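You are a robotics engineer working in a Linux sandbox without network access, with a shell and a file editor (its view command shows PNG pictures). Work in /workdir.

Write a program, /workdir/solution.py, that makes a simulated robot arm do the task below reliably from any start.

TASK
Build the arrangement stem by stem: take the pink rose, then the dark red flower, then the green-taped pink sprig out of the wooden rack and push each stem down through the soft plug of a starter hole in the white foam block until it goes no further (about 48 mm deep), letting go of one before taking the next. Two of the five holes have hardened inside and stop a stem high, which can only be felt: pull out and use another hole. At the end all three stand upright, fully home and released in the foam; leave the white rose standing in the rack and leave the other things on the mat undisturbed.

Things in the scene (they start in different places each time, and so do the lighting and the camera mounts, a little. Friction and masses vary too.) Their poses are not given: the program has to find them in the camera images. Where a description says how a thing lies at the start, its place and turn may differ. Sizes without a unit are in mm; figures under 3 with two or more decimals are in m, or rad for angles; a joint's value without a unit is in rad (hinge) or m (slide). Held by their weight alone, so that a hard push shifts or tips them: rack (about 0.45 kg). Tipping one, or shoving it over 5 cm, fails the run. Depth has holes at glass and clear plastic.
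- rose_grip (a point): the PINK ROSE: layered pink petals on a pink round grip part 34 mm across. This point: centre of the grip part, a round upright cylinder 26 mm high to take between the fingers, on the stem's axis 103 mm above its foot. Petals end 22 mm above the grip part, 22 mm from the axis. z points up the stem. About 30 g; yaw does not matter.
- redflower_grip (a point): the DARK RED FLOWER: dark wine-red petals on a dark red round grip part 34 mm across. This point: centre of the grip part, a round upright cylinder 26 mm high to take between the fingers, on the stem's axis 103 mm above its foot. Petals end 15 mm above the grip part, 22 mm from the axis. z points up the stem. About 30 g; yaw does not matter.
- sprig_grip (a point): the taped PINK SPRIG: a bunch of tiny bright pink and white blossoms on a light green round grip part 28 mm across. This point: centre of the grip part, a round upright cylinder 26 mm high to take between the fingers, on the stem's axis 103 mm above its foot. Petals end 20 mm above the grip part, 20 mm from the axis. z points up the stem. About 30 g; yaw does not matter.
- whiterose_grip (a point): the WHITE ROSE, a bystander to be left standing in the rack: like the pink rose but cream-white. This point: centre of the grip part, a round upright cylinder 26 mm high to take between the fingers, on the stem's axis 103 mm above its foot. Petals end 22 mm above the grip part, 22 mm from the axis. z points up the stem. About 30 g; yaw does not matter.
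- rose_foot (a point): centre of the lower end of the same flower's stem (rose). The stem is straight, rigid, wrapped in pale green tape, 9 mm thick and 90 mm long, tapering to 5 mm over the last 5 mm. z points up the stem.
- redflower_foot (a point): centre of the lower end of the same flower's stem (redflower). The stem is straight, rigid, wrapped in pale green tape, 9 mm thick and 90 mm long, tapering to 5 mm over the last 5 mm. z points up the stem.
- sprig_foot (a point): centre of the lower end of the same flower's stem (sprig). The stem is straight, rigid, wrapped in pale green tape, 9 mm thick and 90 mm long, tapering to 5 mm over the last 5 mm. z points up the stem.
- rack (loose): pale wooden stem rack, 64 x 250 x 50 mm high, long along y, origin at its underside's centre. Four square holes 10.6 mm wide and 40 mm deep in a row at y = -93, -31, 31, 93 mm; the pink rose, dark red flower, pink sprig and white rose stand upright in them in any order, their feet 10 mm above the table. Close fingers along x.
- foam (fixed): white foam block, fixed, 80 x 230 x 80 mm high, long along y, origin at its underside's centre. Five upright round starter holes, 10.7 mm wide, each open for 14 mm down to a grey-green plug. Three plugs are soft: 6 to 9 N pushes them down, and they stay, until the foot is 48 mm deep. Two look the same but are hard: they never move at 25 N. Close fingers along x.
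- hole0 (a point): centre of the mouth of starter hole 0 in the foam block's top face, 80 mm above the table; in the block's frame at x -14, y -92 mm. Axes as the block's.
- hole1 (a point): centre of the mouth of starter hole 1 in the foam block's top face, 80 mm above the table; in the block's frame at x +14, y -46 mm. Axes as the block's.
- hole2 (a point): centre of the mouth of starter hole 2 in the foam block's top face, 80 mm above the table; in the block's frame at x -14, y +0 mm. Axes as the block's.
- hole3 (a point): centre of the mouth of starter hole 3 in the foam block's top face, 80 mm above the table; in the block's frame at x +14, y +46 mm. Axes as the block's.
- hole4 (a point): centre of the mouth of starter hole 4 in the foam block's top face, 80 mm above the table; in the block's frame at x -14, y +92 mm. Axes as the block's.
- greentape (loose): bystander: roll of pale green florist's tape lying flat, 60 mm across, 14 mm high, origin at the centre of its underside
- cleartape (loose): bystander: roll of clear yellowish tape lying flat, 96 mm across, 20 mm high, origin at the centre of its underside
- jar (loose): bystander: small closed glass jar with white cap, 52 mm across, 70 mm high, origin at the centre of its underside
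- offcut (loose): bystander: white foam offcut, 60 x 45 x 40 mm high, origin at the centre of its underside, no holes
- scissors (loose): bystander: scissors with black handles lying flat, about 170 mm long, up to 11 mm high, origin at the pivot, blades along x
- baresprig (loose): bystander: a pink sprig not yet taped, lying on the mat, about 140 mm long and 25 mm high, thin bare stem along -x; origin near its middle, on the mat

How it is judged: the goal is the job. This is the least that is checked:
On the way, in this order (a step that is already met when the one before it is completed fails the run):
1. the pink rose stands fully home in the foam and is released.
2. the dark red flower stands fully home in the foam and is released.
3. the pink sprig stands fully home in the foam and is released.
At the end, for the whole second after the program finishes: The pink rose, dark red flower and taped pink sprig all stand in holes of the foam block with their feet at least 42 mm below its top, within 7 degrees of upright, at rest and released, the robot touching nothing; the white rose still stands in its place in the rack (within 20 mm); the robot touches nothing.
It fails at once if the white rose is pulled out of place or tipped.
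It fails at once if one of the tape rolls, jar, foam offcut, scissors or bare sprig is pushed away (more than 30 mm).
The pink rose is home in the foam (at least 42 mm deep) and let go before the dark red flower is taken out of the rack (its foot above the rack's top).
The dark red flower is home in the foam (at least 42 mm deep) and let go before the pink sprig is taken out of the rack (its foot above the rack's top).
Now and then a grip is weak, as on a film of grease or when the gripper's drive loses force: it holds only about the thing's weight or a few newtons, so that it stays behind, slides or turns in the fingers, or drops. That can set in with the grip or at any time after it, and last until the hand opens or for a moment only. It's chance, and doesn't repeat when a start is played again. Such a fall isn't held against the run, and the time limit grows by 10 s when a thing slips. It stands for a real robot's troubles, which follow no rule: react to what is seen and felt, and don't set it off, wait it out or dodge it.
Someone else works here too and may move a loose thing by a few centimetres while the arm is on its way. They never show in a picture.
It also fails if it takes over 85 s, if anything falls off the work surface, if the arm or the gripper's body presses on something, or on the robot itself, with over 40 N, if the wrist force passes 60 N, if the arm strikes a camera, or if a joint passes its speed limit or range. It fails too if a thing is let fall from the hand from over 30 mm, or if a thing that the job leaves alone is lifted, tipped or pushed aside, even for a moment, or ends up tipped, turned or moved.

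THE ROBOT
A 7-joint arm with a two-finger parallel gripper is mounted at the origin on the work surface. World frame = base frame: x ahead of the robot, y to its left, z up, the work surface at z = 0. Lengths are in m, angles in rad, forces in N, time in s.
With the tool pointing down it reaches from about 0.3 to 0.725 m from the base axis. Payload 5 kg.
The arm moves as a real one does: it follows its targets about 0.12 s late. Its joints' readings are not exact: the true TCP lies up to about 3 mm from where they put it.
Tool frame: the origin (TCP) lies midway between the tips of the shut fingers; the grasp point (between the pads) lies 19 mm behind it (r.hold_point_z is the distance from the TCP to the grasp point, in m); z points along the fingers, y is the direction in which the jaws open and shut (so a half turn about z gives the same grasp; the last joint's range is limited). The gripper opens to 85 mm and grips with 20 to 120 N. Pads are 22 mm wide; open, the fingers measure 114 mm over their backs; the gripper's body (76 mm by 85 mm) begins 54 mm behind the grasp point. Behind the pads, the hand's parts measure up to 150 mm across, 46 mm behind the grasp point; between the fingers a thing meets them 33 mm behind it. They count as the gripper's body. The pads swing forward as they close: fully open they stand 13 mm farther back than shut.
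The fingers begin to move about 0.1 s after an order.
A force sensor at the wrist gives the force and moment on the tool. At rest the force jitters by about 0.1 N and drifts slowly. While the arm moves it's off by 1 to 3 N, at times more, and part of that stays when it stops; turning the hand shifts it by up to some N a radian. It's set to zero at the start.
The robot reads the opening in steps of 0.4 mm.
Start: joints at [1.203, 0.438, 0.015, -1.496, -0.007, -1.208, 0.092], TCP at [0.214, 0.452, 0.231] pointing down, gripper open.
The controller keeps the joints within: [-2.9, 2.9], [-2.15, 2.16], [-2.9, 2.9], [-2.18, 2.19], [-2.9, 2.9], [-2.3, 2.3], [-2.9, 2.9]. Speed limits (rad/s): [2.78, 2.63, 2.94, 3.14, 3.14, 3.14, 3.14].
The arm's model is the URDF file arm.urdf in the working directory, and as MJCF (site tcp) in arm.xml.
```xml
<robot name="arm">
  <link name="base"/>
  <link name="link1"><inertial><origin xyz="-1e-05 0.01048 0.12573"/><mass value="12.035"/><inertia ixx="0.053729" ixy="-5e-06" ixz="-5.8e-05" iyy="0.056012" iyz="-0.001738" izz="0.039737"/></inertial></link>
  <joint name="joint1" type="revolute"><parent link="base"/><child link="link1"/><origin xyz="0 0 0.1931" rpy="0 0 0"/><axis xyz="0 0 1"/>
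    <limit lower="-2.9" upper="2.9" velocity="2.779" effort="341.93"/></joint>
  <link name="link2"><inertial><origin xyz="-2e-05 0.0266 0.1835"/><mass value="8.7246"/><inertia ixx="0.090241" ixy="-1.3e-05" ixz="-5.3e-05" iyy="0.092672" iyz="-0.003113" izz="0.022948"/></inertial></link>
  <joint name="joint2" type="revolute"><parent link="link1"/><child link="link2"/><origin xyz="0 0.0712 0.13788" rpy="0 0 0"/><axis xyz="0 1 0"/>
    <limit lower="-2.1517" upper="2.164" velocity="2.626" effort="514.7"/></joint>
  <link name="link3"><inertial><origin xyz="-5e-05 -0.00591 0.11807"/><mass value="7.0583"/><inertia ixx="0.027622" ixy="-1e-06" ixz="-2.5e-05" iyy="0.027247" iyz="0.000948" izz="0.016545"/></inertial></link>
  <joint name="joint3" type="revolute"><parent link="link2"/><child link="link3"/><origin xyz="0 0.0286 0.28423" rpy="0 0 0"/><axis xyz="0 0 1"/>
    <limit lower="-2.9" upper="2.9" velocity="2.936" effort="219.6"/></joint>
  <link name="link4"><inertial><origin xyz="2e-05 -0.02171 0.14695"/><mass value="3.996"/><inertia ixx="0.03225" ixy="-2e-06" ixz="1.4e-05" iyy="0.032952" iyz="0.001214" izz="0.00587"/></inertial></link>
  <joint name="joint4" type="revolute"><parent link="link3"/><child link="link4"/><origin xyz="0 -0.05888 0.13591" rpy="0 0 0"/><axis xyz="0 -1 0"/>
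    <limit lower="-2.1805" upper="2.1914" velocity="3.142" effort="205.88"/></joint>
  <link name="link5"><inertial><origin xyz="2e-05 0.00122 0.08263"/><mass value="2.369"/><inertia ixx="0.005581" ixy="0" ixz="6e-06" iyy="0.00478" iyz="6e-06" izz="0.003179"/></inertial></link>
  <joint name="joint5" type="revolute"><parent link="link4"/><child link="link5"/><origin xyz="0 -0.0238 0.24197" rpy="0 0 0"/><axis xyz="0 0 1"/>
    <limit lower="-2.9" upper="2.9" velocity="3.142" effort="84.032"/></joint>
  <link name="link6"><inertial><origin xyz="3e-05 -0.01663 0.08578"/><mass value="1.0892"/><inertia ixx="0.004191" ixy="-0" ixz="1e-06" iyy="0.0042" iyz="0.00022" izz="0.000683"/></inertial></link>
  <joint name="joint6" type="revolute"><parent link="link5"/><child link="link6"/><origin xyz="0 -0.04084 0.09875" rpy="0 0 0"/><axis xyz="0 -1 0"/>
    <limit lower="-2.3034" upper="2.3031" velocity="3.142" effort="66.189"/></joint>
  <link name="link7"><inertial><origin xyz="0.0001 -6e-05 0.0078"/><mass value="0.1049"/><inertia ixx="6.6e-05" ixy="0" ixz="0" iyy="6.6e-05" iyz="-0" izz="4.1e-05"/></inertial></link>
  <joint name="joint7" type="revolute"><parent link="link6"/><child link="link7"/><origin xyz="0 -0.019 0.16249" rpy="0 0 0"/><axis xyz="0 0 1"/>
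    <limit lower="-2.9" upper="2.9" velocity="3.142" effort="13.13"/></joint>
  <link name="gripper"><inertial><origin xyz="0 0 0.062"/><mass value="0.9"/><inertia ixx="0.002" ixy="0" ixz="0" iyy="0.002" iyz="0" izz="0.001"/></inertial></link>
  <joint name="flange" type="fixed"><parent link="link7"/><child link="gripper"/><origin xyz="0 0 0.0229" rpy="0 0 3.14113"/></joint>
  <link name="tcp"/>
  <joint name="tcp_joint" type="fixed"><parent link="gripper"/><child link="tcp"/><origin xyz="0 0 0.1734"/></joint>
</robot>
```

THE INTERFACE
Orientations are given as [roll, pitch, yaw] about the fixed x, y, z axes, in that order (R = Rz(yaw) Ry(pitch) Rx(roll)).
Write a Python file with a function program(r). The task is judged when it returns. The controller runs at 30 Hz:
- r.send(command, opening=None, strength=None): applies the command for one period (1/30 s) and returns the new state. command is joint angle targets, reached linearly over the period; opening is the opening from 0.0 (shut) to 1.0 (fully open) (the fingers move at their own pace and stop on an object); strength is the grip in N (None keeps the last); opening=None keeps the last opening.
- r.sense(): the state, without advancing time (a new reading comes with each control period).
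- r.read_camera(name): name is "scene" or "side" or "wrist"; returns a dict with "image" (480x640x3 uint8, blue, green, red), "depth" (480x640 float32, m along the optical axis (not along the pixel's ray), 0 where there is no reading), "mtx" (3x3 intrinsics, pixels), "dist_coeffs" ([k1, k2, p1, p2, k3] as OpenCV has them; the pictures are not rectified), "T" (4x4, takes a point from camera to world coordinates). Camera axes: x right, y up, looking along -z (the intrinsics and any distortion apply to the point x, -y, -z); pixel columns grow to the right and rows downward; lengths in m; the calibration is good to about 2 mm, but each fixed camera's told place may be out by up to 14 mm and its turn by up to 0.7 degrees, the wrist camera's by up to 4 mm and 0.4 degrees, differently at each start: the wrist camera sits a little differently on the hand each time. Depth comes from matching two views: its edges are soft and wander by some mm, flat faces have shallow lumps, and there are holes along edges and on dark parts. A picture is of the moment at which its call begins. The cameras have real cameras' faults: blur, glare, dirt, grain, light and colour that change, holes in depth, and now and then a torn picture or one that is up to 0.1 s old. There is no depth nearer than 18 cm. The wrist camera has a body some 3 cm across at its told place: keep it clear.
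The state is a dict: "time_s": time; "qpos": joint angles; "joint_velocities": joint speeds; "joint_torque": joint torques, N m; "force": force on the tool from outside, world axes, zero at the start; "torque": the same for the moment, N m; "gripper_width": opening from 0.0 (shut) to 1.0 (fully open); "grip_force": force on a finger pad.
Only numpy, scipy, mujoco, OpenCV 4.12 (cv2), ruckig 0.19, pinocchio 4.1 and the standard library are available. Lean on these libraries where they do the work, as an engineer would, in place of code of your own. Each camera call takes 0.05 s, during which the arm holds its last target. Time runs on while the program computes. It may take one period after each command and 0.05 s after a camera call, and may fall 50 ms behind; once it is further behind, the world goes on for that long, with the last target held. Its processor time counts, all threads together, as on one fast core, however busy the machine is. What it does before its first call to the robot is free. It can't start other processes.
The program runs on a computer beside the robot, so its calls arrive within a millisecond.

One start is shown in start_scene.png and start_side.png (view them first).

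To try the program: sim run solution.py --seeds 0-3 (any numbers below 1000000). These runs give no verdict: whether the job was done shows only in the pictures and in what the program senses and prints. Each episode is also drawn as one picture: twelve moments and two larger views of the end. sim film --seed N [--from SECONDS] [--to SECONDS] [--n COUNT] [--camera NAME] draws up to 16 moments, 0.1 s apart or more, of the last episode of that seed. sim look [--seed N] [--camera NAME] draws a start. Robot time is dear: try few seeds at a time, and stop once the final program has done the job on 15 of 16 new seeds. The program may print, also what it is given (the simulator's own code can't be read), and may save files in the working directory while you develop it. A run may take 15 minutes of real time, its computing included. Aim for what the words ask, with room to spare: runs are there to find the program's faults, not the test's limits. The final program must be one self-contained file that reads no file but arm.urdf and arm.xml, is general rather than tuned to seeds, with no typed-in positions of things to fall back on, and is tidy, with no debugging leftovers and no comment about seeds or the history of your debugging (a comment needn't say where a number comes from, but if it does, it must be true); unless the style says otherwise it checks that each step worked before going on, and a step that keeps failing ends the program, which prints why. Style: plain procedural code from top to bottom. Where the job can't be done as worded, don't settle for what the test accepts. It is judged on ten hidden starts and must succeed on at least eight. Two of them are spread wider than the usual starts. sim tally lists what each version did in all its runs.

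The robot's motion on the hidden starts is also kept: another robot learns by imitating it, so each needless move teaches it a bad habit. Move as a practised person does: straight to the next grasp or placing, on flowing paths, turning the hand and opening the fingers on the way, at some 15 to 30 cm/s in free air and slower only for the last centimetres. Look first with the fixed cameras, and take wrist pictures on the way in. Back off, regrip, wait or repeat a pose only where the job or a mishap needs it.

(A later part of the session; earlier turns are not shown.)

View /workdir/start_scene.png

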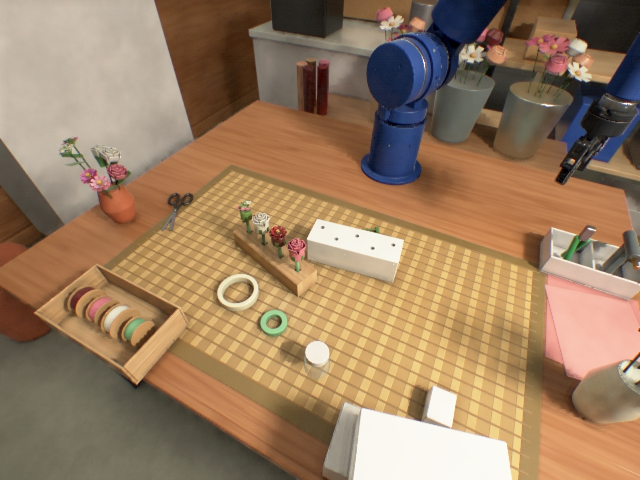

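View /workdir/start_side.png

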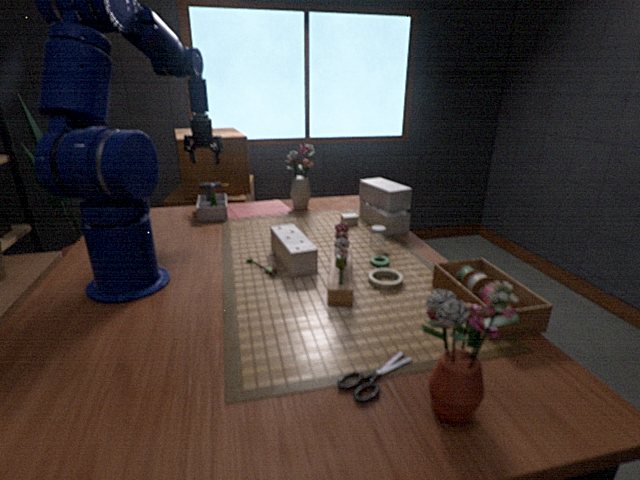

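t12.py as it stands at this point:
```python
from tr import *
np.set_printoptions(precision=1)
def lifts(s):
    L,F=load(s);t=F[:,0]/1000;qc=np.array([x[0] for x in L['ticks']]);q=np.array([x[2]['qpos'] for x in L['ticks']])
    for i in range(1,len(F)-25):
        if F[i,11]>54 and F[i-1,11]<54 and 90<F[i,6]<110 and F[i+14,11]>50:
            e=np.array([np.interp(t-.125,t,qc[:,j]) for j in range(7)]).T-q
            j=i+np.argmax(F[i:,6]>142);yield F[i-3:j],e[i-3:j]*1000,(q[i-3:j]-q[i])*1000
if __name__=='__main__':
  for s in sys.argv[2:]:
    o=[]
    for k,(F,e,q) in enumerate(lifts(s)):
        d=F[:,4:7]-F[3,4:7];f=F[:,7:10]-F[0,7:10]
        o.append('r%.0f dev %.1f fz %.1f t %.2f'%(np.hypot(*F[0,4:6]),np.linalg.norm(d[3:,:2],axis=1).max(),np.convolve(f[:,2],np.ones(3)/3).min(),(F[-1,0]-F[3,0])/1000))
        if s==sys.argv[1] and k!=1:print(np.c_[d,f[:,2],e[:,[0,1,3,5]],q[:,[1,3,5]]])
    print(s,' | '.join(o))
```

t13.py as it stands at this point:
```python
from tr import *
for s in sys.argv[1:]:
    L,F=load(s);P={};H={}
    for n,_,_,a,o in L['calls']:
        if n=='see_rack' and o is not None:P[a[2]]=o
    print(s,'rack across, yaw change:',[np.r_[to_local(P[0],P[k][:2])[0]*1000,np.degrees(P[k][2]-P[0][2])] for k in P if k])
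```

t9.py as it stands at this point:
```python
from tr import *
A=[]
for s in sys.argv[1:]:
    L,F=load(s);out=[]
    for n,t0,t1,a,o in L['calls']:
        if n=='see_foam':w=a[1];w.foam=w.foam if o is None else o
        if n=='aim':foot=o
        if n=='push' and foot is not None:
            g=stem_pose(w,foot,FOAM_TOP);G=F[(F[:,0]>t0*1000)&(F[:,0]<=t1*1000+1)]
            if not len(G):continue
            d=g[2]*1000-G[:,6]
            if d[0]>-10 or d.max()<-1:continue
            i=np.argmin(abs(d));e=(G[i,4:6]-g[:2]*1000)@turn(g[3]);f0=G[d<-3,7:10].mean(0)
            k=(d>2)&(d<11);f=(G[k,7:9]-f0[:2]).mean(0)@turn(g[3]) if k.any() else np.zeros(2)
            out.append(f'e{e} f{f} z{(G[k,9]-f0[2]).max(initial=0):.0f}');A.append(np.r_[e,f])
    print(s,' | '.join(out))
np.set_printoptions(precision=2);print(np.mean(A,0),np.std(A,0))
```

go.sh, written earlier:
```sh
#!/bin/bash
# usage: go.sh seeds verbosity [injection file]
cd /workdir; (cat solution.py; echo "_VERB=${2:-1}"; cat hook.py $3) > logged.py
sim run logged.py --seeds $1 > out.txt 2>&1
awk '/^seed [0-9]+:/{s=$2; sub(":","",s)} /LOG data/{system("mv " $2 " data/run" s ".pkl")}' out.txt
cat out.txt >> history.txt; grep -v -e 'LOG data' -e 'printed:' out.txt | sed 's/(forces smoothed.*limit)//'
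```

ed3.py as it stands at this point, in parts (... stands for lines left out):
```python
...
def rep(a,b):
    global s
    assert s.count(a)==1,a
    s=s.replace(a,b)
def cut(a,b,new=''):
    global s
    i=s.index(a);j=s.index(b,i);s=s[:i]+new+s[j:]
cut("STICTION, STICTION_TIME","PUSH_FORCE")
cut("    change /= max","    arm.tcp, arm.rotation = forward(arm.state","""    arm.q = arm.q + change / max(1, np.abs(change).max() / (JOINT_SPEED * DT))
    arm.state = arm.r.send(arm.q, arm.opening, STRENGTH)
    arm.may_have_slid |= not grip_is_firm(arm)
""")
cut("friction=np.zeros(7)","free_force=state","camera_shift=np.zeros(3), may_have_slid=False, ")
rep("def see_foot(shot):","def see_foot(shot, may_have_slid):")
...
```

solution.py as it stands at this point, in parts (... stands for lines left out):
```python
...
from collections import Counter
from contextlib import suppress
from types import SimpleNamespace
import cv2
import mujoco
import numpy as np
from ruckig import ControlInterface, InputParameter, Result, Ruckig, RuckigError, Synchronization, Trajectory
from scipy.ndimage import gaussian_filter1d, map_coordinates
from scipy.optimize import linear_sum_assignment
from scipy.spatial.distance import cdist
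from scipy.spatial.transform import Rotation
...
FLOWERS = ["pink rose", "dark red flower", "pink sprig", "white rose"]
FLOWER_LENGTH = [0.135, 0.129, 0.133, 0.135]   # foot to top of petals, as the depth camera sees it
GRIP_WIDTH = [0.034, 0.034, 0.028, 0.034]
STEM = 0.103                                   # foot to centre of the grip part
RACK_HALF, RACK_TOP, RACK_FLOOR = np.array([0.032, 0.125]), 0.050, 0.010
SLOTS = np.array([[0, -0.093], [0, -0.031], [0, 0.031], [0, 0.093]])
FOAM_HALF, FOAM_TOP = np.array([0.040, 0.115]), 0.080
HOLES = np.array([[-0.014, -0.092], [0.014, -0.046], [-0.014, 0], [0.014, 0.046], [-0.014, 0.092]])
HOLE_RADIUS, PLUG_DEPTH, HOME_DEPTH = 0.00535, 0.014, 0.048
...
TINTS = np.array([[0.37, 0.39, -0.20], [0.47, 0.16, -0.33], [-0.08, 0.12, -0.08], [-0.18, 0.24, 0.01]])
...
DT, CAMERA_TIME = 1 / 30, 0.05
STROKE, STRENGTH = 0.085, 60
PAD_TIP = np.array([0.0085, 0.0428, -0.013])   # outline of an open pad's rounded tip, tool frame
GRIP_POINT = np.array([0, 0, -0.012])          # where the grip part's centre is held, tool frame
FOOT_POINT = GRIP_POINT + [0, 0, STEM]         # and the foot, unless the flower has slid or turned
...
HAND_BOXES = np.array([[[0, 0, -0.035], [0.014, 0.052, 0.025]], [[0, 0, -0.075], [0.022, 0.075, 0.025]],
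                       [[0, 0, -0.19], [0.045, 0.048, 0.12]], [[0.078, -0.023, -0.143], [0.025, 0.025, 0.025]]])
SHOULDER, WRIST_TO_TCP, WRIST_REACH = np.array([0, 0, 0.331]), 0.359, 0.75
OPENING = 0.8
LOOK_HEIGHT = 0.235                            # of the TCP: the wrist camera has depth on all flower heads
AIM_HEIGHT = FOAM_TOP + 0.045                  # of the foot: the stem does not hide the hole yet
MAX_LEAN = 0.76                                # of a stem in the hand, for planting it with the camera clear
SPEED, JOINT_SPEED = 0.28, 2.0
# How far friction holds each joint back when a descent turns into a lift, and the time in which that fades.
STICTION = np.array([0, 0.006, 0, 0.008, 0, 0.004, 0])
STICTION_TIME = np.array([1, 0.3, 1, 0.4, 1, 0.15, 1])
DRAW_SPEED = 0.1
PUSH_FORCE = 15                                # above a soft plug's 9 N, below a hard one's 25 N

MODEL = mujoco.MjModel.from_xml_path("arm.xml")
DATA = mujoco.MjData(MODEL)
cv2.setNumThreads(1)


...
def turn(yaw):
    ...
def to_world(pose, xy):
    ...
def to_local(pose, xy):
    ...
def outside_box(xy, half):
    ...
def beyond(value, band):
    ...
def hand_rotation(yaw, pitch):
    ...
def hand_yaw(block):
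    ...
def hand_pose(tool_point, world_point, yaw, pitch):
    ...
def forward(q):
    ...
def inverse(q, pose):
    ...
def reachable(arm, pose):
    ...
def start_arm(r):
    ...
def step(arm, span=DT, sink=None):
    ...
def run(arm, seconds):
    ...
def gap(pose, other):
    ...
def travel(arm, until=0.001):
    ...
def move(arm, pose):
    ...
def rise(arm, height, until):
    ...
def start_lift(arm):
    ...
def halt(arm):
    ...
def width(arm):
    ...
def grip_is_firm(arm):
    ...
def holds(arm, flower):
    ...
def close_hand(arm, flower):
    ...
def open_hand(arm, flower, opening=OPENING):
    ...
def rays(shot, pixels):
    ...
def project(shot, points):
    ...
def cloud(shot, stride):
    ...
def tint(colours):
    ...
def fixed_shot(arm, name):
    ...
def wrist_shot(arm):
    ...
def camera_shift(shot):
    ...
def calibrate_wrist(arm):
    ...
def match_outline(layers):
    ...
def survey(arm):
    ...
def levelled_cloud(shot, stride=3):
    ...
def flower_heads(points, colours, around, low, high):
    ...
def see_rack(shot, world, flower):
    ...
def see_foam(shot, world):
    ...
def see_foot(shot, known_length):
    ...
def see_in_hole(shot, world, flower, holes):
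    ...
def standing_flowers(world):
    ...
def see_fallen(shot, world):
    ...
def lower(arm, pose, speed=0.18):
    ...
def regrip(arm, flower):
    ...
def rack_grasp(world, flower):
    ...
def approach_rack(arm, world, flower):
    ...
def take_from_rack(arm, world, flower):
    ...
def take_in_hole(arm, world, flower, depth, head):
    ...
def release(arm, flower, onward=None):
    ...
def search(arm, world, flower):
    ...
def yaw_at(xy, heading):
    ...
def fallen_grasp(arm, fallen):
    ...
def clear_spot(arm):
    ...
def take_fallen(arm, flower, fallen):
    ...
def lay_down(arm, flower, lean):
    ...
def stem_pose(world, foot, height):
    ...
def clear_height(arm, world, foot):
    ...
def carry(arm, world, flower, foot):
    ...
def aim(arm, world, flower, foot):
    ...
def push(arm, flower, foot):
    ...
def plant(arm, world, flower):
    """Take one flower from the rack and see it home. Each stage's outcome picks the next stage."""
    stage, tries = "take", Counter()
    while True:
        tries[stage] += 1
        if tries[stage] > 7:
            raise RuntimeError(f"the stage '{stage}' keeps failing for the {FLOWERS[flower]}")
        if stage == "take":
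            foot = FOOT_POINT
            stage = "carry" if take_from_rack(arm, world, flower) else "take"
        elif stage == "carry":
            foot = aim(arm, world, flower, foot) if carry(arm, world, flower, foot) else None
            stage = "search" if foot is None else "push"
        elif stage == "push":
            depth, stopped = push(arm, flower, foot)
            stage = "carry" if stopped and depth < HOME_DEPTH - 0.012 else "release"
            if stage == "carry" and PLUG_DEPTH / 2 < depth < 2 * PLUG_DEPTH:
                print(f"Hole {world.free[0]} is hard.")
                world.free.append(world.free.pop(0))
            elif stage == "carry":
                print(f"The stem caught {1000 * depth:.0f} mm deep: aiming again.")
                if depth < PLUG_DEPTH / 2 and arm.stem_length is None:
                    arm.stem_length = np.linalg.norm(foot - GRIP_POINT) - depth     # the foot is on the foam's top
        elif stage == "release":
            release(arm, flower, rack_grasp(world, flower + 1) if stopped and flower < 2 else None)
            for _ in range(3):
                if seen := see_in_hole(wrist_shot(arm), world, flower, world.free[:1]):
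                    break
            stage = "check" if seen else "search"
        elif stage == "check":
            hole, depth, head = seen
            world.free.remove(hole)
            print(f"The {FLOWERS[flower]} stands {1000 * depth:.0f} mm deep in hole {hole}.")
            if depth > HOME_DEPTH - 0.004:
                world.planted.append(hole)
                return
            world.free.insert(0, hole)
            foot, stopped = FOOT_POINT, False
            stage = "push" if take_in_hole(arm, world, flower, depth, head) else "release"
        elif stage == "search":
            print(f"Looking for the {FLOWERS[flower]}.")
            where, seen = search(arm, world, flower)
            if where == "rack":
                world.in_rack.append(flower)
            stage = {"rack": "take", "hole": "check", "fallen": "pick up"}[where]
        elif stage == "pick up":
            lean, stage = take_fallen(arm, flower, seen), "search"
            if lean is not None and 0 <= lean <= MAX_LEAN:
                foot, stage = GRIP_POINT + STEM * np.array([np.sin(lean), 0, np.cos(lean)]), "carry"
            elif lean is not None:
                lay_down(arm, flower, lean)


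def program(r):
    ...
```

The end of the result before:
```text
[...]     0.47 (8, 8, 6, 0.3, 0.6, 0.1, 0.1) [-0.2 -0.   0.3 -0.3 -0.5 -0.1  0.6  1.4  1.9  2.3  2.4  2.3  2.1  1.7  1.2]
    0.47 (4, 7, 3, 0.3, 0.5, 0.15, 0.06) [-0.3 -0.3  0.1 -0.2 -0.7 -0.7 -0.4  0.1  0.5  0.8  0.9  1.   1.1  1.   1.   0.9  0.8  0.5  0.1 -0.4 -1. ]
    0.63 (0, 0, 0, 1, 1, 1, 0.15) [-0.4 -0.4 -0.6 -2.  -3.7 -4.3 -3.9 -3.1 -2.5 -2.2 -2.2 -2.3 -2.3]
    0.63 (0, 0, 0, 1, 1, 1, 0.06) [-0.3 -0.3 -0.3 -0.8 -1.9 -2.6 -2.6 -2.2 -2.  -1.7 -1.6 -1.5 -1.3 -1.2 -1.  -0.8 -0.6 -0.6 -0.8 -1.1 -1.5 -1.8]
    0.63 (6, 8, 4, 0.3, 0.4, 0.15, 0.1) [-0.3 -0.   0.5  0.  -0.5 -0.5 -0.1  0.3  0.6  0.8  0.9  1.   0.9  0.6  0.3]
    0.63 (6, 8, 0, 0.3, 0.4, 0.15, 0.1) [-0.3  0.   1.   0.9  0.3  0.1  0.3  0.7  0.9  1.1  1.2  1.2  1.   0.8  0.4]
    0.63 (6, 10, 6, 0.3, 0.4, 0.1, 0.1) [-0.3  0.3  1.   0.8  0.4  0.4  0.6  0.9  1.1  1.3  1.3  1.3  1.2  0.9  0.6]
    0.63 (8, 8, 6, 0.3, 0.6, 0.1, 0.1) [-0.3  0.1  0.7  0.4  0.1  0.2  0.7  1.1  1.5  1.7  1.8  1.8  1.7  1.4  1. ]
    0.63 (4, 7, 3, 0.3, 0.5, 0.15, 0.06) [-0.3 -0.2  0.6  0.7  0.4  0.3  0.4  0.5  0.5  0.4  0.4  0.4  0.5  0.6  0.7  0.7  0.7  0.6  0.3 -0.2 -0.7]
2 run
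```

```bash
cd /workdir; cat > ed9.py <<'E'
exec(open('ed3.py').read().split('cut("STICTION')[0])
rep("[0, 0.006, 0, 0.008, 0, 0.004, 0]","[0, 0.005, 0, 0.0075, 0, 0.0015, 0]")
rep("[1, 0.3, 1, 0.4, 1, 0.15, 1]","[1, 0.27, 1, 0.33, 1, 0.15, 1]")
rep("DRAW_SPEED = 0.1\n","DRAW_SPEED = 0.1                               # while the stem is still in the rack\n")
rep("""            stage = "carry" if stopped and depth < HOME_DEPTH - 0.012 else "release"
            if stage == "carry" and PLUG_DEPTH / 2""","""            if not stopped or depth > HOME_DEPTH - 0.012:
                stage = "release"
                continue
            start_lift(arm)
            stage = "carry"
            if PLUG_DEPTH / 2""")
rep("""            elif stage == "carry":
                print(f"The stem caught""","""            else:
                print(f"The stem caught""")
open('solution.py','w').write(s)
E
python ed9.py; ./go.sh 102-106 1 | grep -v -e survey -e push; python t12.py 0 102 103 104 105 106; python t13.py 102 103 104 105 106; python t9.py 102 103 104 105 106 | tail -1; sim tally | tail -1
```

```text
seed 102: ran (40.31 s, 0.56 s of it while the program computed)
  peaks : {'wrist_N': 25.7, 'joint_speed': 0.35}
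      8.5 aim [ 0.0013 -0.0013  0.091 ]
    The pink rose stands 49 mm deep in hole 4.
     19.6 aim [0.0003 0.0006 0.091 ]
    Hole 3 is hard.
     22.1 aim [ 0.0001 -0.0007  0.091 ]
    The dark red flower stands 49 mm deep in hole 2.
     32.1 aim [-0.0007  0.      0.091 ]
    Hole 1 is hard.
     34.6 aim [ 0.0001 -0.0008  0.091 ]
    The pink sprig stands 49 mm deep in hole 0.
    All three flowers are home.
seed 103: ran (38.82 s, 0.38 s of it while the program computed)
  peaks : {'wrist_N': 23.23, 'joint_speed': 0.37}
    Weak grip on the pink rose in the rack: gripping again.
    Weak grip on the pink rose in the rack: gripping again.
     10.3 aim [0.0003 0.0004 0.091 ]
    Hole 4 is hard.
     12.8 aim [0.0011 0.0006 0.091 ]
    Hole 3 is hard.
     15.4 aim [0.0011 0.0007 0.091 ]
    The pink rose stands 48 mm deep in hole 2.
     24.8 aim [-0.0004 -0.0005  0.091 ]
    The dark red flower stands 48 mm deep in hole 1.
     33.0 aim [0.0004 0.0006 0.091 ]
    The pink sprig stands 48 mm deep in hole 0.
    All three flowers are home.
seed 104: ran (39.1 s, 0.33 s of it while the program computed)
  peaks : {'wrist_N': 29.08, 'joint_speed': 0.34}
      7.1 aim [ 0.0003 -0.0005  0.091 ]
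    Hole 4 is hard.
     10.0 aim [ 0.0006 -0.0002  0.091 ]
    The pink rose stands 49 mm deep in hole 3.
     19.2 aim [-0.0014  0.0004  0.0916]
    Weak grip on the dark red flower: gripping again.
     21.9 regrip True
    The dark red flower stands 49 mm deep in hole 2.
     30.8 aim [0.0027 0.0003 0.0909]
    Hole 1 is hard.
     33.4 aim [ 0.0031 -0.0005  0.0909]
    The pink sprig stands 50 mm deep in hole 0.
    All three flowers are home.
seed 105: ran (38.19 s, 0.33 s of it while the program computed)
  peaks : {'wrist_N': 24.4, 'joint_speed': 0.28}
      8.3 aim [ 0.0037 -0.0003  0.0909]
    The pink rose stands 48 mm deep in hole 4.
     18.7 aim [ 0.0002 -0.0004  0.091 ]
    Hole 3 is hard.
     21.4 aim [ 0.0003 -0.0011  0.091 ]
    Hole 2 is hard.
     24.1 aim [ 0.0003 -0.0007  0.091 ]
    The dark red flower stands 48 mm deep in hole 1.
     32.4 aim [ 0.0005 -0.0008  0.091 ]
    The pink sprig stands 48 mm deep in hole 0.
    All three flowers are home.
seed 106: ran (43.03 s, 0.54 s of it while the program computed)
  peaks : {'wrist_N': 20.88, 'joint_speed': 0.34}
      9.2 aim [-0.0004 -0.0011  0.091 ]
    The pink rose stands 50 mm deep in hole 4.
     20.7 aim [-0.0013  0.0001  0.091 ]
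    Hole 3 is hard.
     23.5 aim [-0.001  -0.0005  0.091 ]
    Hole 2 is hard.
     26.2 aim [-0.0008 -0.0001  0.091 ]
    The dark red flower stands 50 mm deep in hole 1.
     37.3 aim [-0.0014 -0.0018  0.091 ]
    The pink sprig stands 50 mm deep in hole 0.
    All three flowers are home.
seed 102 drawn, picture: /workdir/pics/film_68_102.png
seed 103 drawn, picture: /workdir/pics/film_68_103.png
seed 104 drawn, picture: /workdir/pics/film_68_104.png
seed 105 drawn, picture: /workdir/pics/film_68_105.png
seed 106 drawn, picture: /workdir/pics/film_68_106.png
5 run
102 r668 dev 1.2 fz -1.4 t 0.60 | r694 dev 1.1 fz -0.7 t 0.60 | r680 dev 1.5 fz -1.6 t 0.60
103 r478 dev 2.6 fz -1.2 t 0.60 | r470 dev 2.2 fz -1.6 t 0.60 | r490 dev 2.4 fz -1.4 t 0.60
104 r456 dev 2.3 fz -1.3 t 0.60 | r492 dev 2.2 fz -1.3 t 0.60 | r572 dev 2.0 fz -1.9 t 0.60
105 r519 dev 1.4 fz -1.9 t 0.60 | r545 dev 2.2 fz -1.8 t 0.60 | r503 dev 2.8 fz -2.1 t 0.60
106 r570 dev 2.0 fz -1.5 t 0.60 | r578 dev 2.2 fz -1.7 t 0.60 | r593 dev 2.3 fz -1.2 t 0.60
102 rack across, yaw change: [array([-2., -1.]), array([-1.6,  0. ])]
103 rack across, yaw change: [array([-1.3,  0. ]), array([-0.1,  0. ])]
104 rack across, yaw change: [array([ 0.4, -1. ]), array([-0.5, -1. ])]
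105 rack across, yaw change: [array([-0.1,  1. ]), array([3., 0.])]
106 rack across, yaw change: [array([1., 0.]), array([2.4, 0. ])]
[ 0.    0.25 -0.43 -0.09] [0.32 0.1  0.44 0.3 ]
The program as it stands hasn't run.
```

```bash
cd /workdir; sim tally | tail -3; python - <<'E'
from t12 import *
for s in(102,103,104,105,106):
    for F,e,q in lifts(s):
        u=F[3,4:6]/np.hypot(*F[3,4:6]);print(s,int(np.hypot(*F[3,4:6])),((F[7:,4:6]-F[3,4:6])@u))
E
```

```text
version 13, tune.py: 2 runs, on seeds 40-41; peak wrist force 2 N, highest fall 0 mm, largest shift of a thing to be left alone 0 mm
version 14, logged.py: 5 runs, on seeds 102-106; peak wrist force 29 N, highest fall 2 mm, largest shift of a thing to be left alone 6 mm
The program as it stands hasn't run.
102 667 [-0.  -0.  -0.   0.2 -0.2 -0.9 -1.2 -0.9 -0.4  0.2  0.7  0.9  1.   0.9  0.7]
102 694 [-0.  -0.   0.1  0.5  0.2 -0.6 -0.9 -0.7 -0.2  0.3  0.7  1.   1.1  1.   0.9]
102 679 [-0.  -0.   0.   0.5  0.3 -0.3 -0.5 -0.2  0.4  0.9  1.2  1.4  1.4  1.4  1.2]
103 477 [-0.   0.  -0.  -0.  -0.9 -2.  -2.6 -2.3 -1.7 -0.9 -0.3  0.2  0.5  0.5  0.5]
103 469 [ 0.   0.1  0.4  0.7  0.2 -0.3 -0.   0.7  1.3  1.7  1.9  2.1  2.   1.9  1.6]
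103 490 [-0.1  0.1  0.3  0.8  0.5  0.2  0.4  1.1  1.6  2.1  2.3  2.4  2.3  2.1  1.7]
104 456 [-0.   0.   0.3  0.7  0.2 -0.2  0.1  0.8  1.5  1.9  2.2  2.3  2.2  2.1  1.7]
104 491 [-0.   0.   0.3  0.6  0.2 -0.2  0.   0.7  1.4  1.8  2.1  2.2  2.1  2.   1.7]
104 572 [-0.  -0.   0.1  0.5  0.2 -0.3 -0.2  0.4  1.1  1.6  1.8  2.   1.9  1.8  1.5]
105 519 [-0.  -0.   0.1  0.5  0.1 -0.7 -0.8 -0.4  0.2  0.7  1.1  1.4  1.4  1.4  1.2]
105 544 [-0.  -0.   0.1  0.5  0.2 -0.2 -0.1  0.5  1.1  1.6  1.9  2.1  2.1  1.9  1.6]
105 502 [-0.   0.   0.3  1.   0.8  0.6  1.   1.5  2.   2.5  2.7  2.7  2.6  2.4  2. ]
106 570 [-0.  -0.   0.   0.5  0.2 -0.2 -0.2  0.4  1.   1.4  1.8  1.9  1.9  1.9  1.6]
106 578 [-0.  -0.   0.1  0.5  0.3 -0.1  0.1  0.6  1.1  1.6  1.9  2.1  2.1  2.   1.8]
106 592 [-0.  -0.   0.1  0.6  0.5  0.1  0.3  0.8  1.4  1.9  2.2  2.3  2.2  2.1  1.7]
```

```bash
cd /workdir; sed -i 's/\[1, 0.27, 1, 0.33, 1, 0.15, 1\]/[1, 0.22, 1, 0.25, 1, 0.15, 1]/' solution.py; awk 'length>120{print "LONG",FNR}' solution.py
for s in 200-207 208-215; do sim run solution.py --seeds $s | grep -v -e printed: -e drawn | sed 's/(forces smoothed.*limit)//'; sim tally | tail -1; done; python - <<'E'
import cv2,glob,numpy as np
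for n,R in(('a',range(200,208)),('b',range(208,216))):
    T=[]
    for s in R:
        im=cv2.imread(glob.glob(f'pics/film_*_{s}.png')[0])
        z=lambda x:cv2.resize(x[50:200,60:260],(300,225),interpolation=cv2.INTER_CUBIC)
        t=np.hstack([np.vstack([z(im[:225,:300]),z(im[450:675,900:])]),im[675:1125,200:500],cv2.resize(im[790:1015,810:1000],(380,450),interpolation=cv2.INTER_CUBIC)])
        T.append(cv2.putText(t,str(s),(5,25),0,.9,(0,255,0),2))
    cv2.imwrite(f'pics/{n}.png',np.vstack([np.hstack(T[i:i+2]) for i in(0,2,4,6)]))
E
```

View /workdir/pics/a.png

View /workdir/pics/b.png

```text
seed 200: ran (36.4 s, 0.65 s of it while the program computed)
  peaks : {'wrist_N': 22.19, 'joint_speed': 0.36}
    The pink rose stands 49 mm deep in hole 4.
    The dark red flower stands 49 mm deep in hole 3.
    The pink sprig stands 49 mm deep in hole 2.
    All three flowers are home.
seed 201: ran (41.05 s, 0.37 s of it while the program computed)
  peaks : {'wrist_N': 19.78, 'joint_speed': 0.41}
    The pink rose stands 48 mm deep in hole 4.
    The dark red flower stands 48 mm deep in hole 3.
    Hole 2 is hard.
    Hole 1 is hard.
    The pink sprig stands 48 mm deep in hole 0.
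    All three flowers are home.
seed 202: ran (39.14 s, 0.36 s of it while the program computed)
  peaks : {'wrist_N': 24.19, 'joint_speed': 0.33}
    The pink rose stands 48 mm deep in hole 4.
    Hole 3 is hard.
    The dark red flower stands 48 mm deep in hole 2.
    Hole 1 is hard.
    The pink sprig stands 49 mm deep in hole 0.
    All three flowers are home.
seed 203: ran (36.23 s, 0.36 s of it while the program computed)
  peaks : {'wrist_N': 18.53, 'joint_speed': 0.26}
    The pink rose stands 47 mm deep in hole 4.
    Hole 3 is hard.
    The dark red flower stands 47 mm deep in hole 2.
    The pink sprig stands 48 mm deep in hole 1.
    All three flowers are home.
seed 204: ran (36.44 s, 0.33 s of it while the program computed)
  peaks : {'wrist_N': 28.68, 'joint_speed': 0.28}
    The pink rose stands 49 mm deep in hole 4.
    Hole 3 is hard.
    The dark red flower stands 49 mm deep in hole 2.
    Hole 1 is hard.
    The pink sprig stands 49 mm deep in hole 0.
    All three flowers are home.
seed 205: ran (36.84 s, 0.49 s of it while the program computed)
  peaks : {'wrist_N': 20.19, 'joint_speed': 0.33}
    The pink rose stands 49 mm deep in hole 4.
    Weak grip on the dark red flower in the rack: gripping again.
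    Hole 3 is hard.
    The dark red flower stands 49 mm deep in hole 2.
    The pink sprig stands 49 mm deep in hole 1.
    All three flowers are home.
seed 206: ran (42.25 s, 0.67 s of it while the program computed)
  peaks : {'wrist_N': 29.88, 'joint_speed': 0.43}
    The pink rose stands 50 mm deep in hole 4.
    Hole 3 is hard.
    Hole 2 is hard.
    The dark red flower stands 50 mm deep in hole 1.
    Weak grip on the pink sprig: gripping again.
    The pink sprig stands 50 mm deep in hole 0.
    All three flowers are home.
seed 207: ran (39.5 s, 0.25 s of it while the program computed)
  peaks : {'wrist_N': 25.51, 'joint_speed': 0.23}
    The pink rose stands 49 mm deep in hole 4.
    Hole 3 is hard.
    Hole 2 is hard.
    The dark red flower stands 49 mm deep in hole 1.
    The pink sprig stands 50 mm deep in hole 0.
    All three flowers are home.
8 run
version 15, solution.py as it stands: 8 runs, on seeds 200-207; peak wrist force 30 N, highest fall 3 mm, largest shift of a thing to be left alone 3 mm
seed 208: ran (39.12 s, 0.4 s of it while the program computed)
  peaks : {'wrist_N': 21.28, 'joint_speed': 0.27}
    The pink rose stands 47 mm deep in hole 4.
    The dark red flower stands 47 mm deep in hole 3.
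    Hole 2 is hard.
    Hole 1 is hard.
    The pink sprig stands 47 mm deep in hole 0.
    All three flowers are home.
seed 209: ran (38.13 s, 0.24 s of it while the program computed)
  peaks : {'wrist_N': 19.22, 'joint_speed': 0.41}
    The pink rose stands 48 mm deep in hole 4.
    The dark red flower stands 47 mm deep in hole 3.
    Hole 2 is hard.
    The pink sprig stands 48 mm deep in hole 1.
    All three flowers are home.
seed 210: ran (40.03 s, 0.32 s of it while the program computed)
  peaks : {'wrist_N': 24.63, 'joint_speed': 0.28}
    Hole 4 is hard.
    Hole 3 is hard.
    The pink rose stands 48 mm deep in hole 2.
    The dark red flower stands 48 mm deep in hole 1.
    The pink sprig stands 49 mm deep in hole 0.
    All three flowers are home.
seed 211: ran (37.85 s, 0.45 s of it while the program computed)
  peaks : {'wrist_N': 25.52, 'joint_speed': 0.41}
    Hole 4 is hard.
    The pink rose stands 47 mm deep in hole 3.
    The dark red flower stands 47 mm deep in hole 2.
    The pink sprig stands 47 mm deep in hole 1.
    All three flowers are home.
seed 212: ran (38.84 s, 0.31 s of it while the program computed)
  peaks : {'wrist_N': 24.06, 'joint_speed': 0.26}
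    The pink rose stands 49 mm deep in hole 4.
    Hole 3 is hard.
    Hole 2 is hard.
    The dark red flower stands 49 mm deep in hole 1.
    The pink sprig stands 49 mm deep in hole 0.
    All three flowers are home.
seed 213: ran (38.13 s, 0.63 s of it while the program computed)
  peaks : {'wrist_N': 20.09, 'joint_speed': 0.33}
    The pink rose stands 49 mm deep in hole 4.
    The dark red flower stands 49 mm deep in hole 3.
    Hole 2 is hard.
    The pink sprig stands 50 mm deep in hole 1.
    All three flowers are home.
seed 214: ran (37.53 s, 0.35 s of it while the program computed)
  peaks : {'wrist_N': 26.07, 'joint_speed': 0.4}
    The pink rose stands 49 mm deep in hole 4.
    The dark red flower stands 49 mm deep in hole 3.
    Weak grip on the pink sprig: gripping again.
    Weak grip on the pink sprig: gripping again.
    The pink sprig stands 50 mm deep in hole 2.
    All three flowers are home.
seed 215: ran (36.47 s, 0.25 s of it while the program computed)
  peaks : {'wrist_N': 19.71, 'joint_speed': 0.38}
    Hole 4 is hard.
    Hole 3 is hard.
    The pink rose stands 50 mm deep in hole 2.
    The dark red flower stands 49 mm deep in hole 1.
    The pink sprig stands 50 mm deep in hole 0.
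    All three flowers are home.
8 run
version 15, solution.py as it stands: 16 runs, on seeds 200-215; peak wrist force 30 N, highest fall 3 mm, largest shift of a thing to be left alone 4 mm
```

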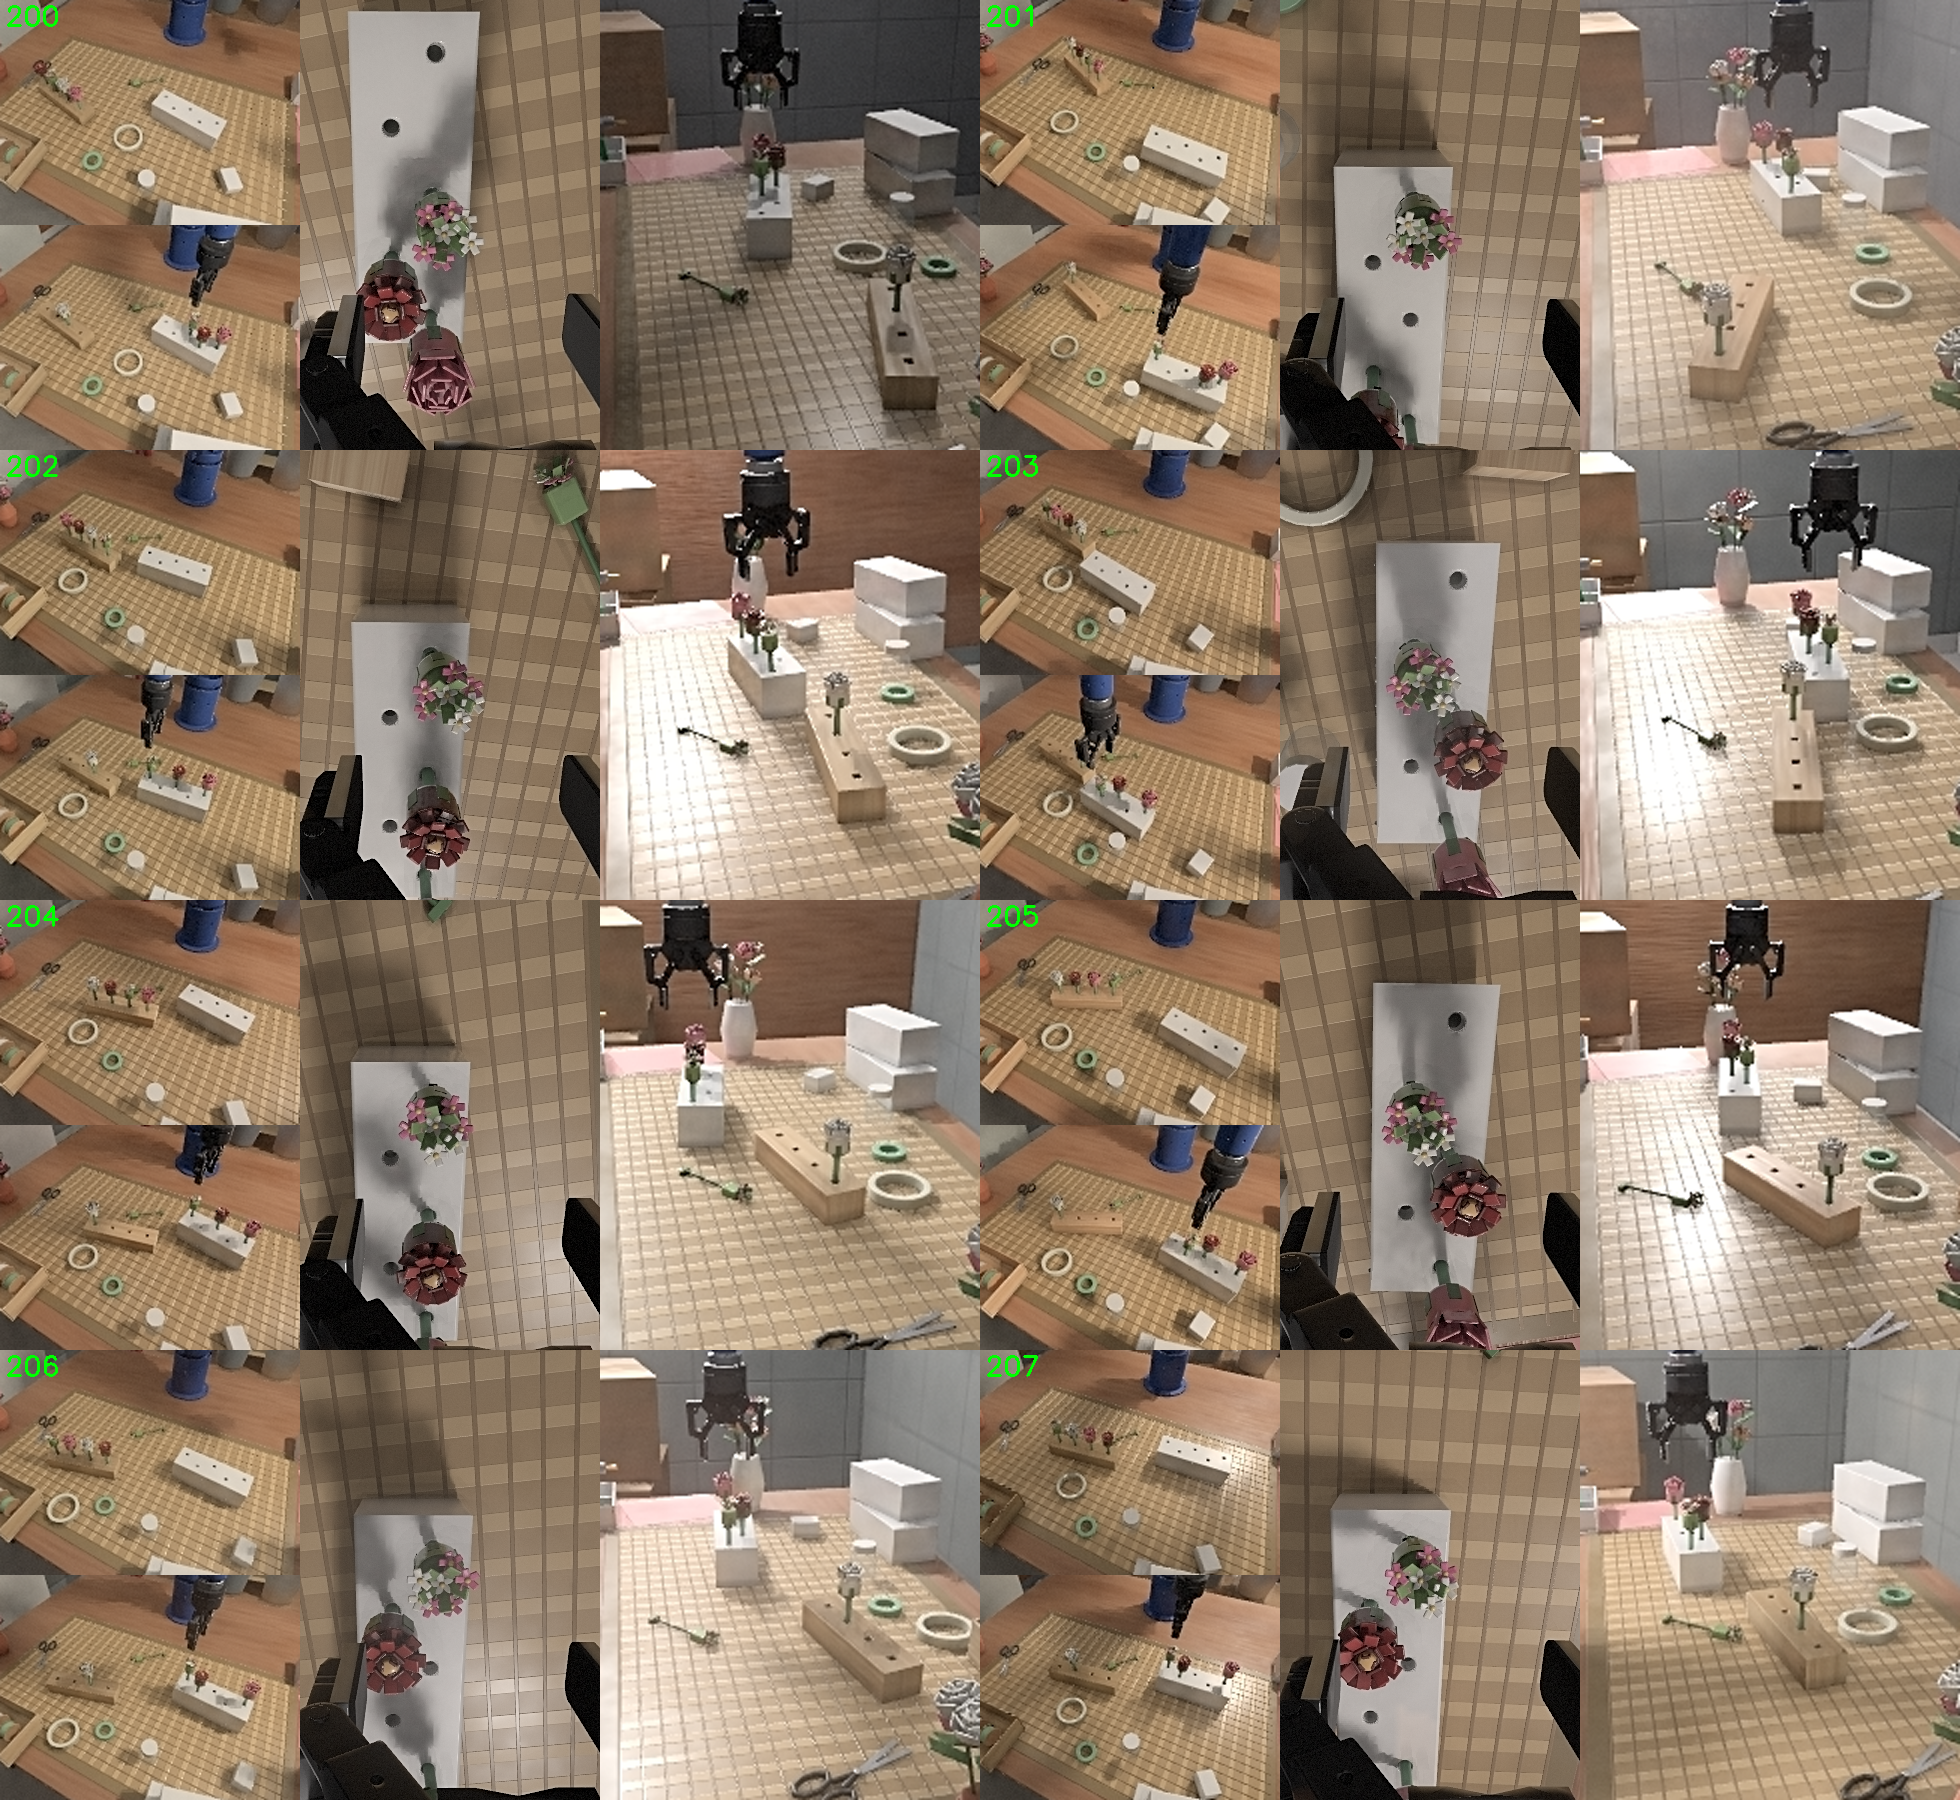

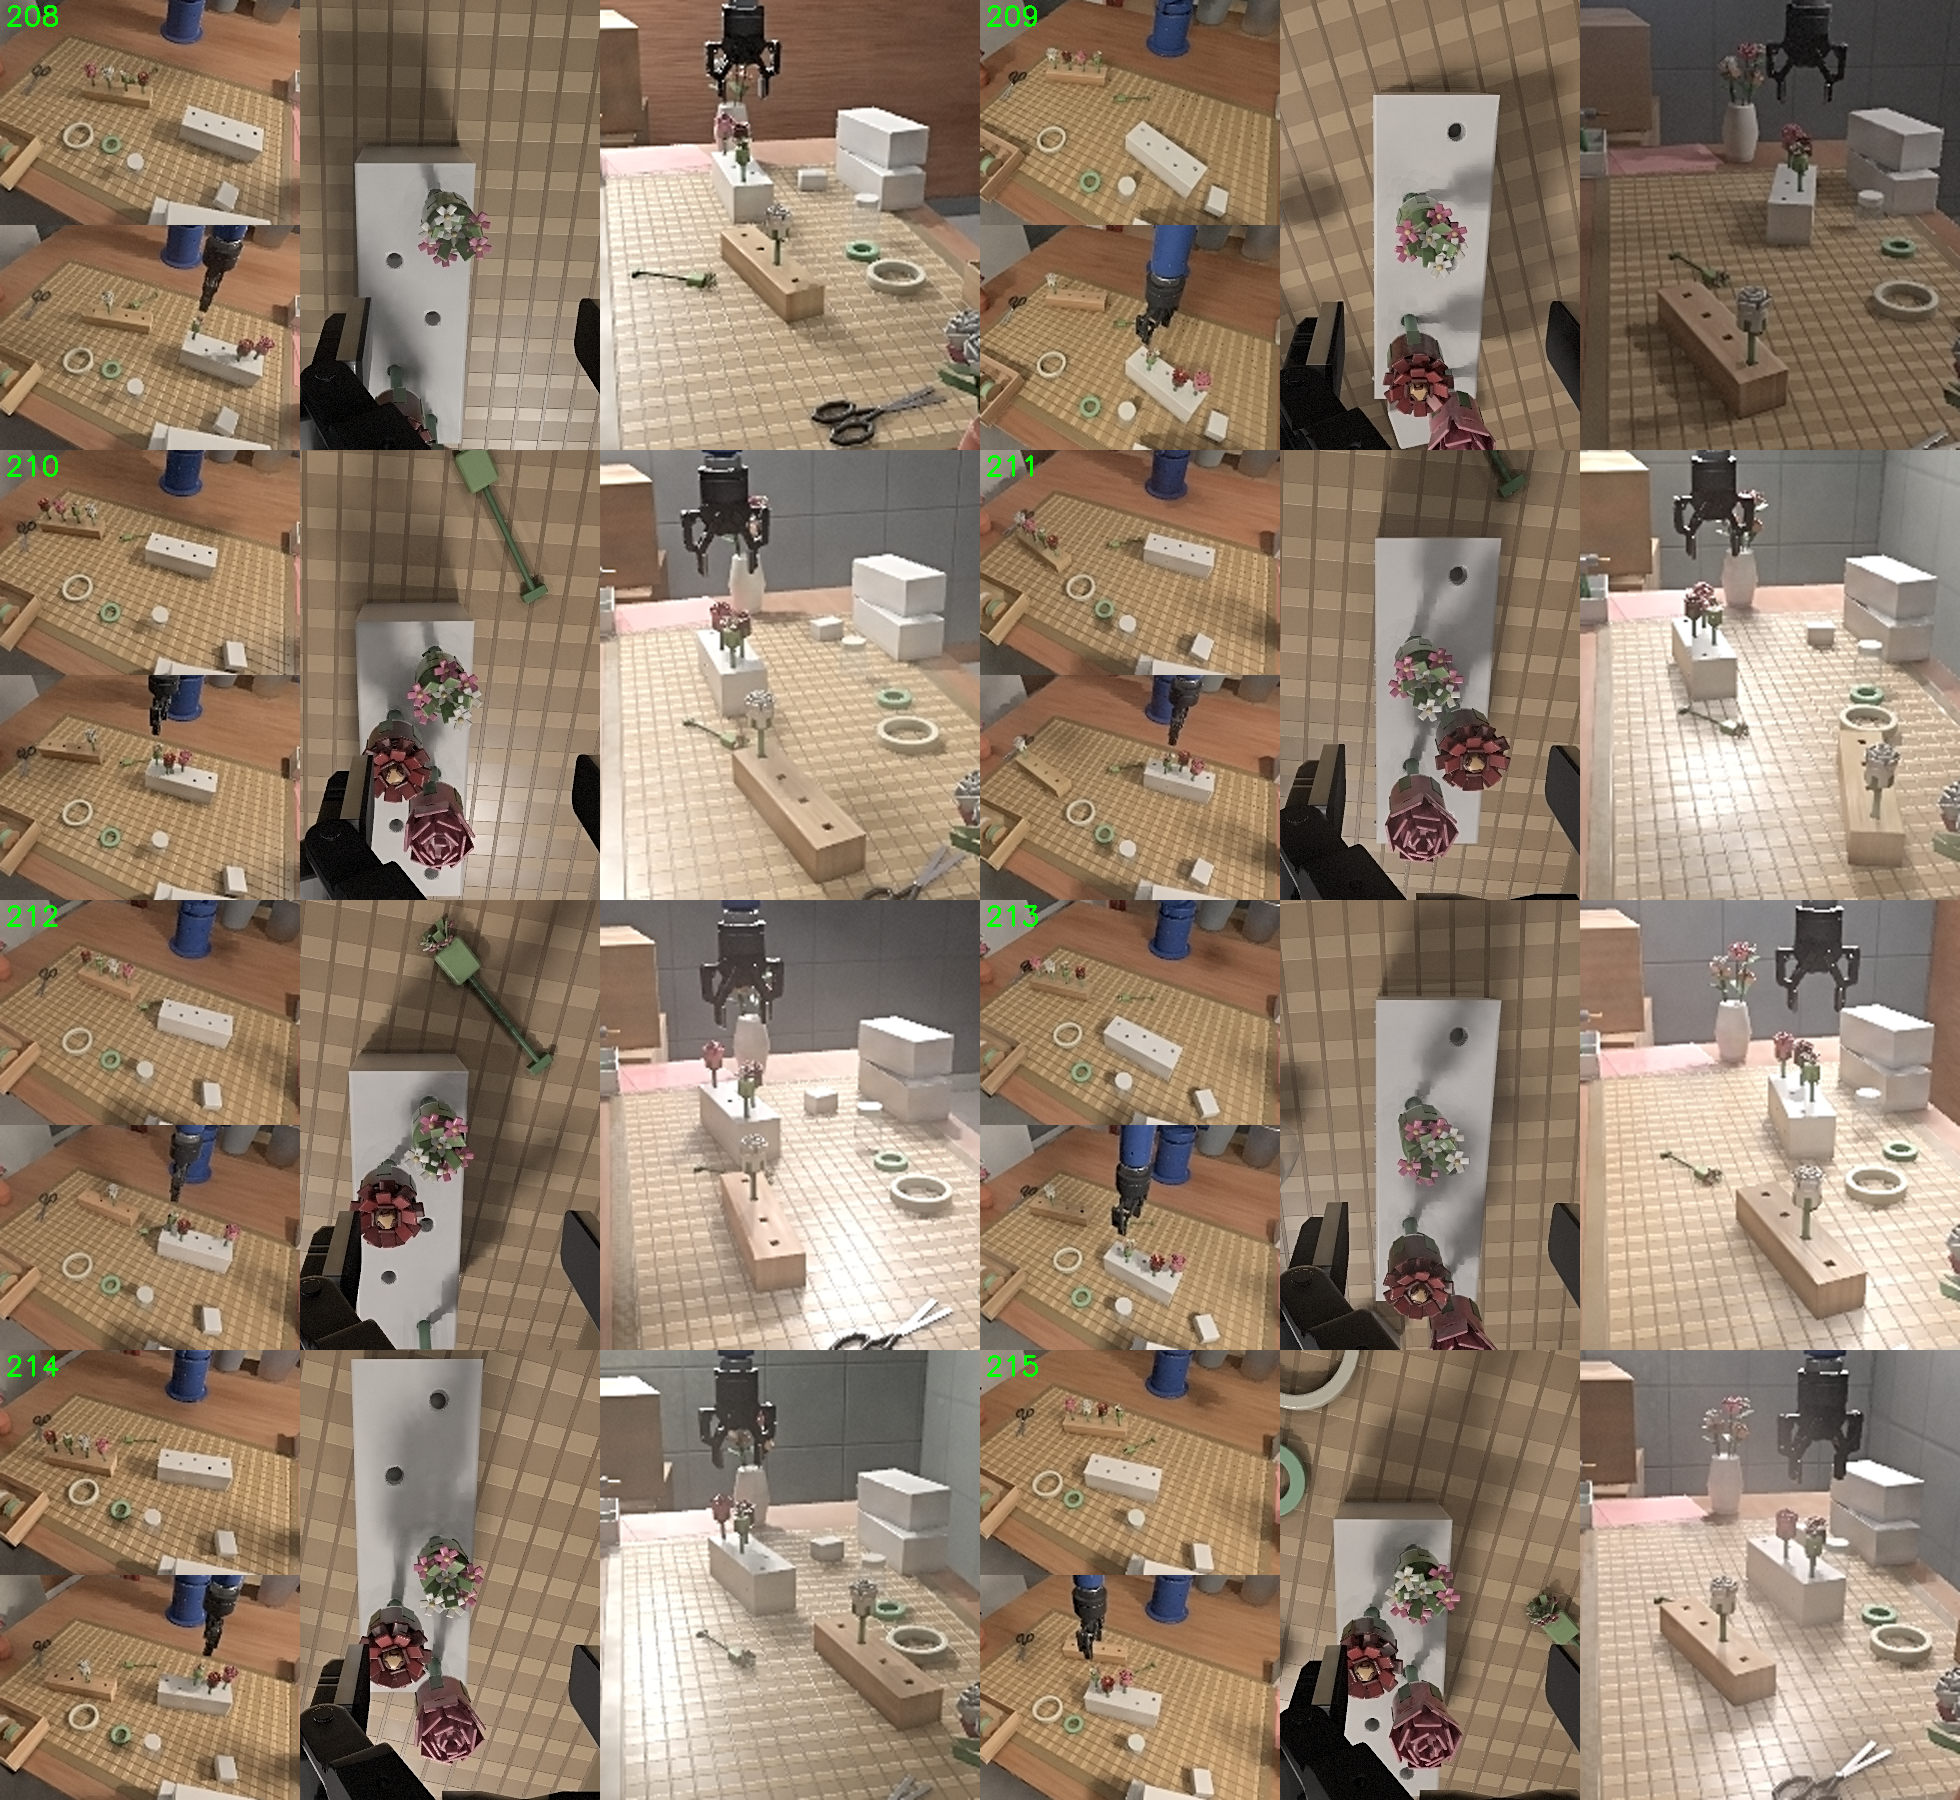

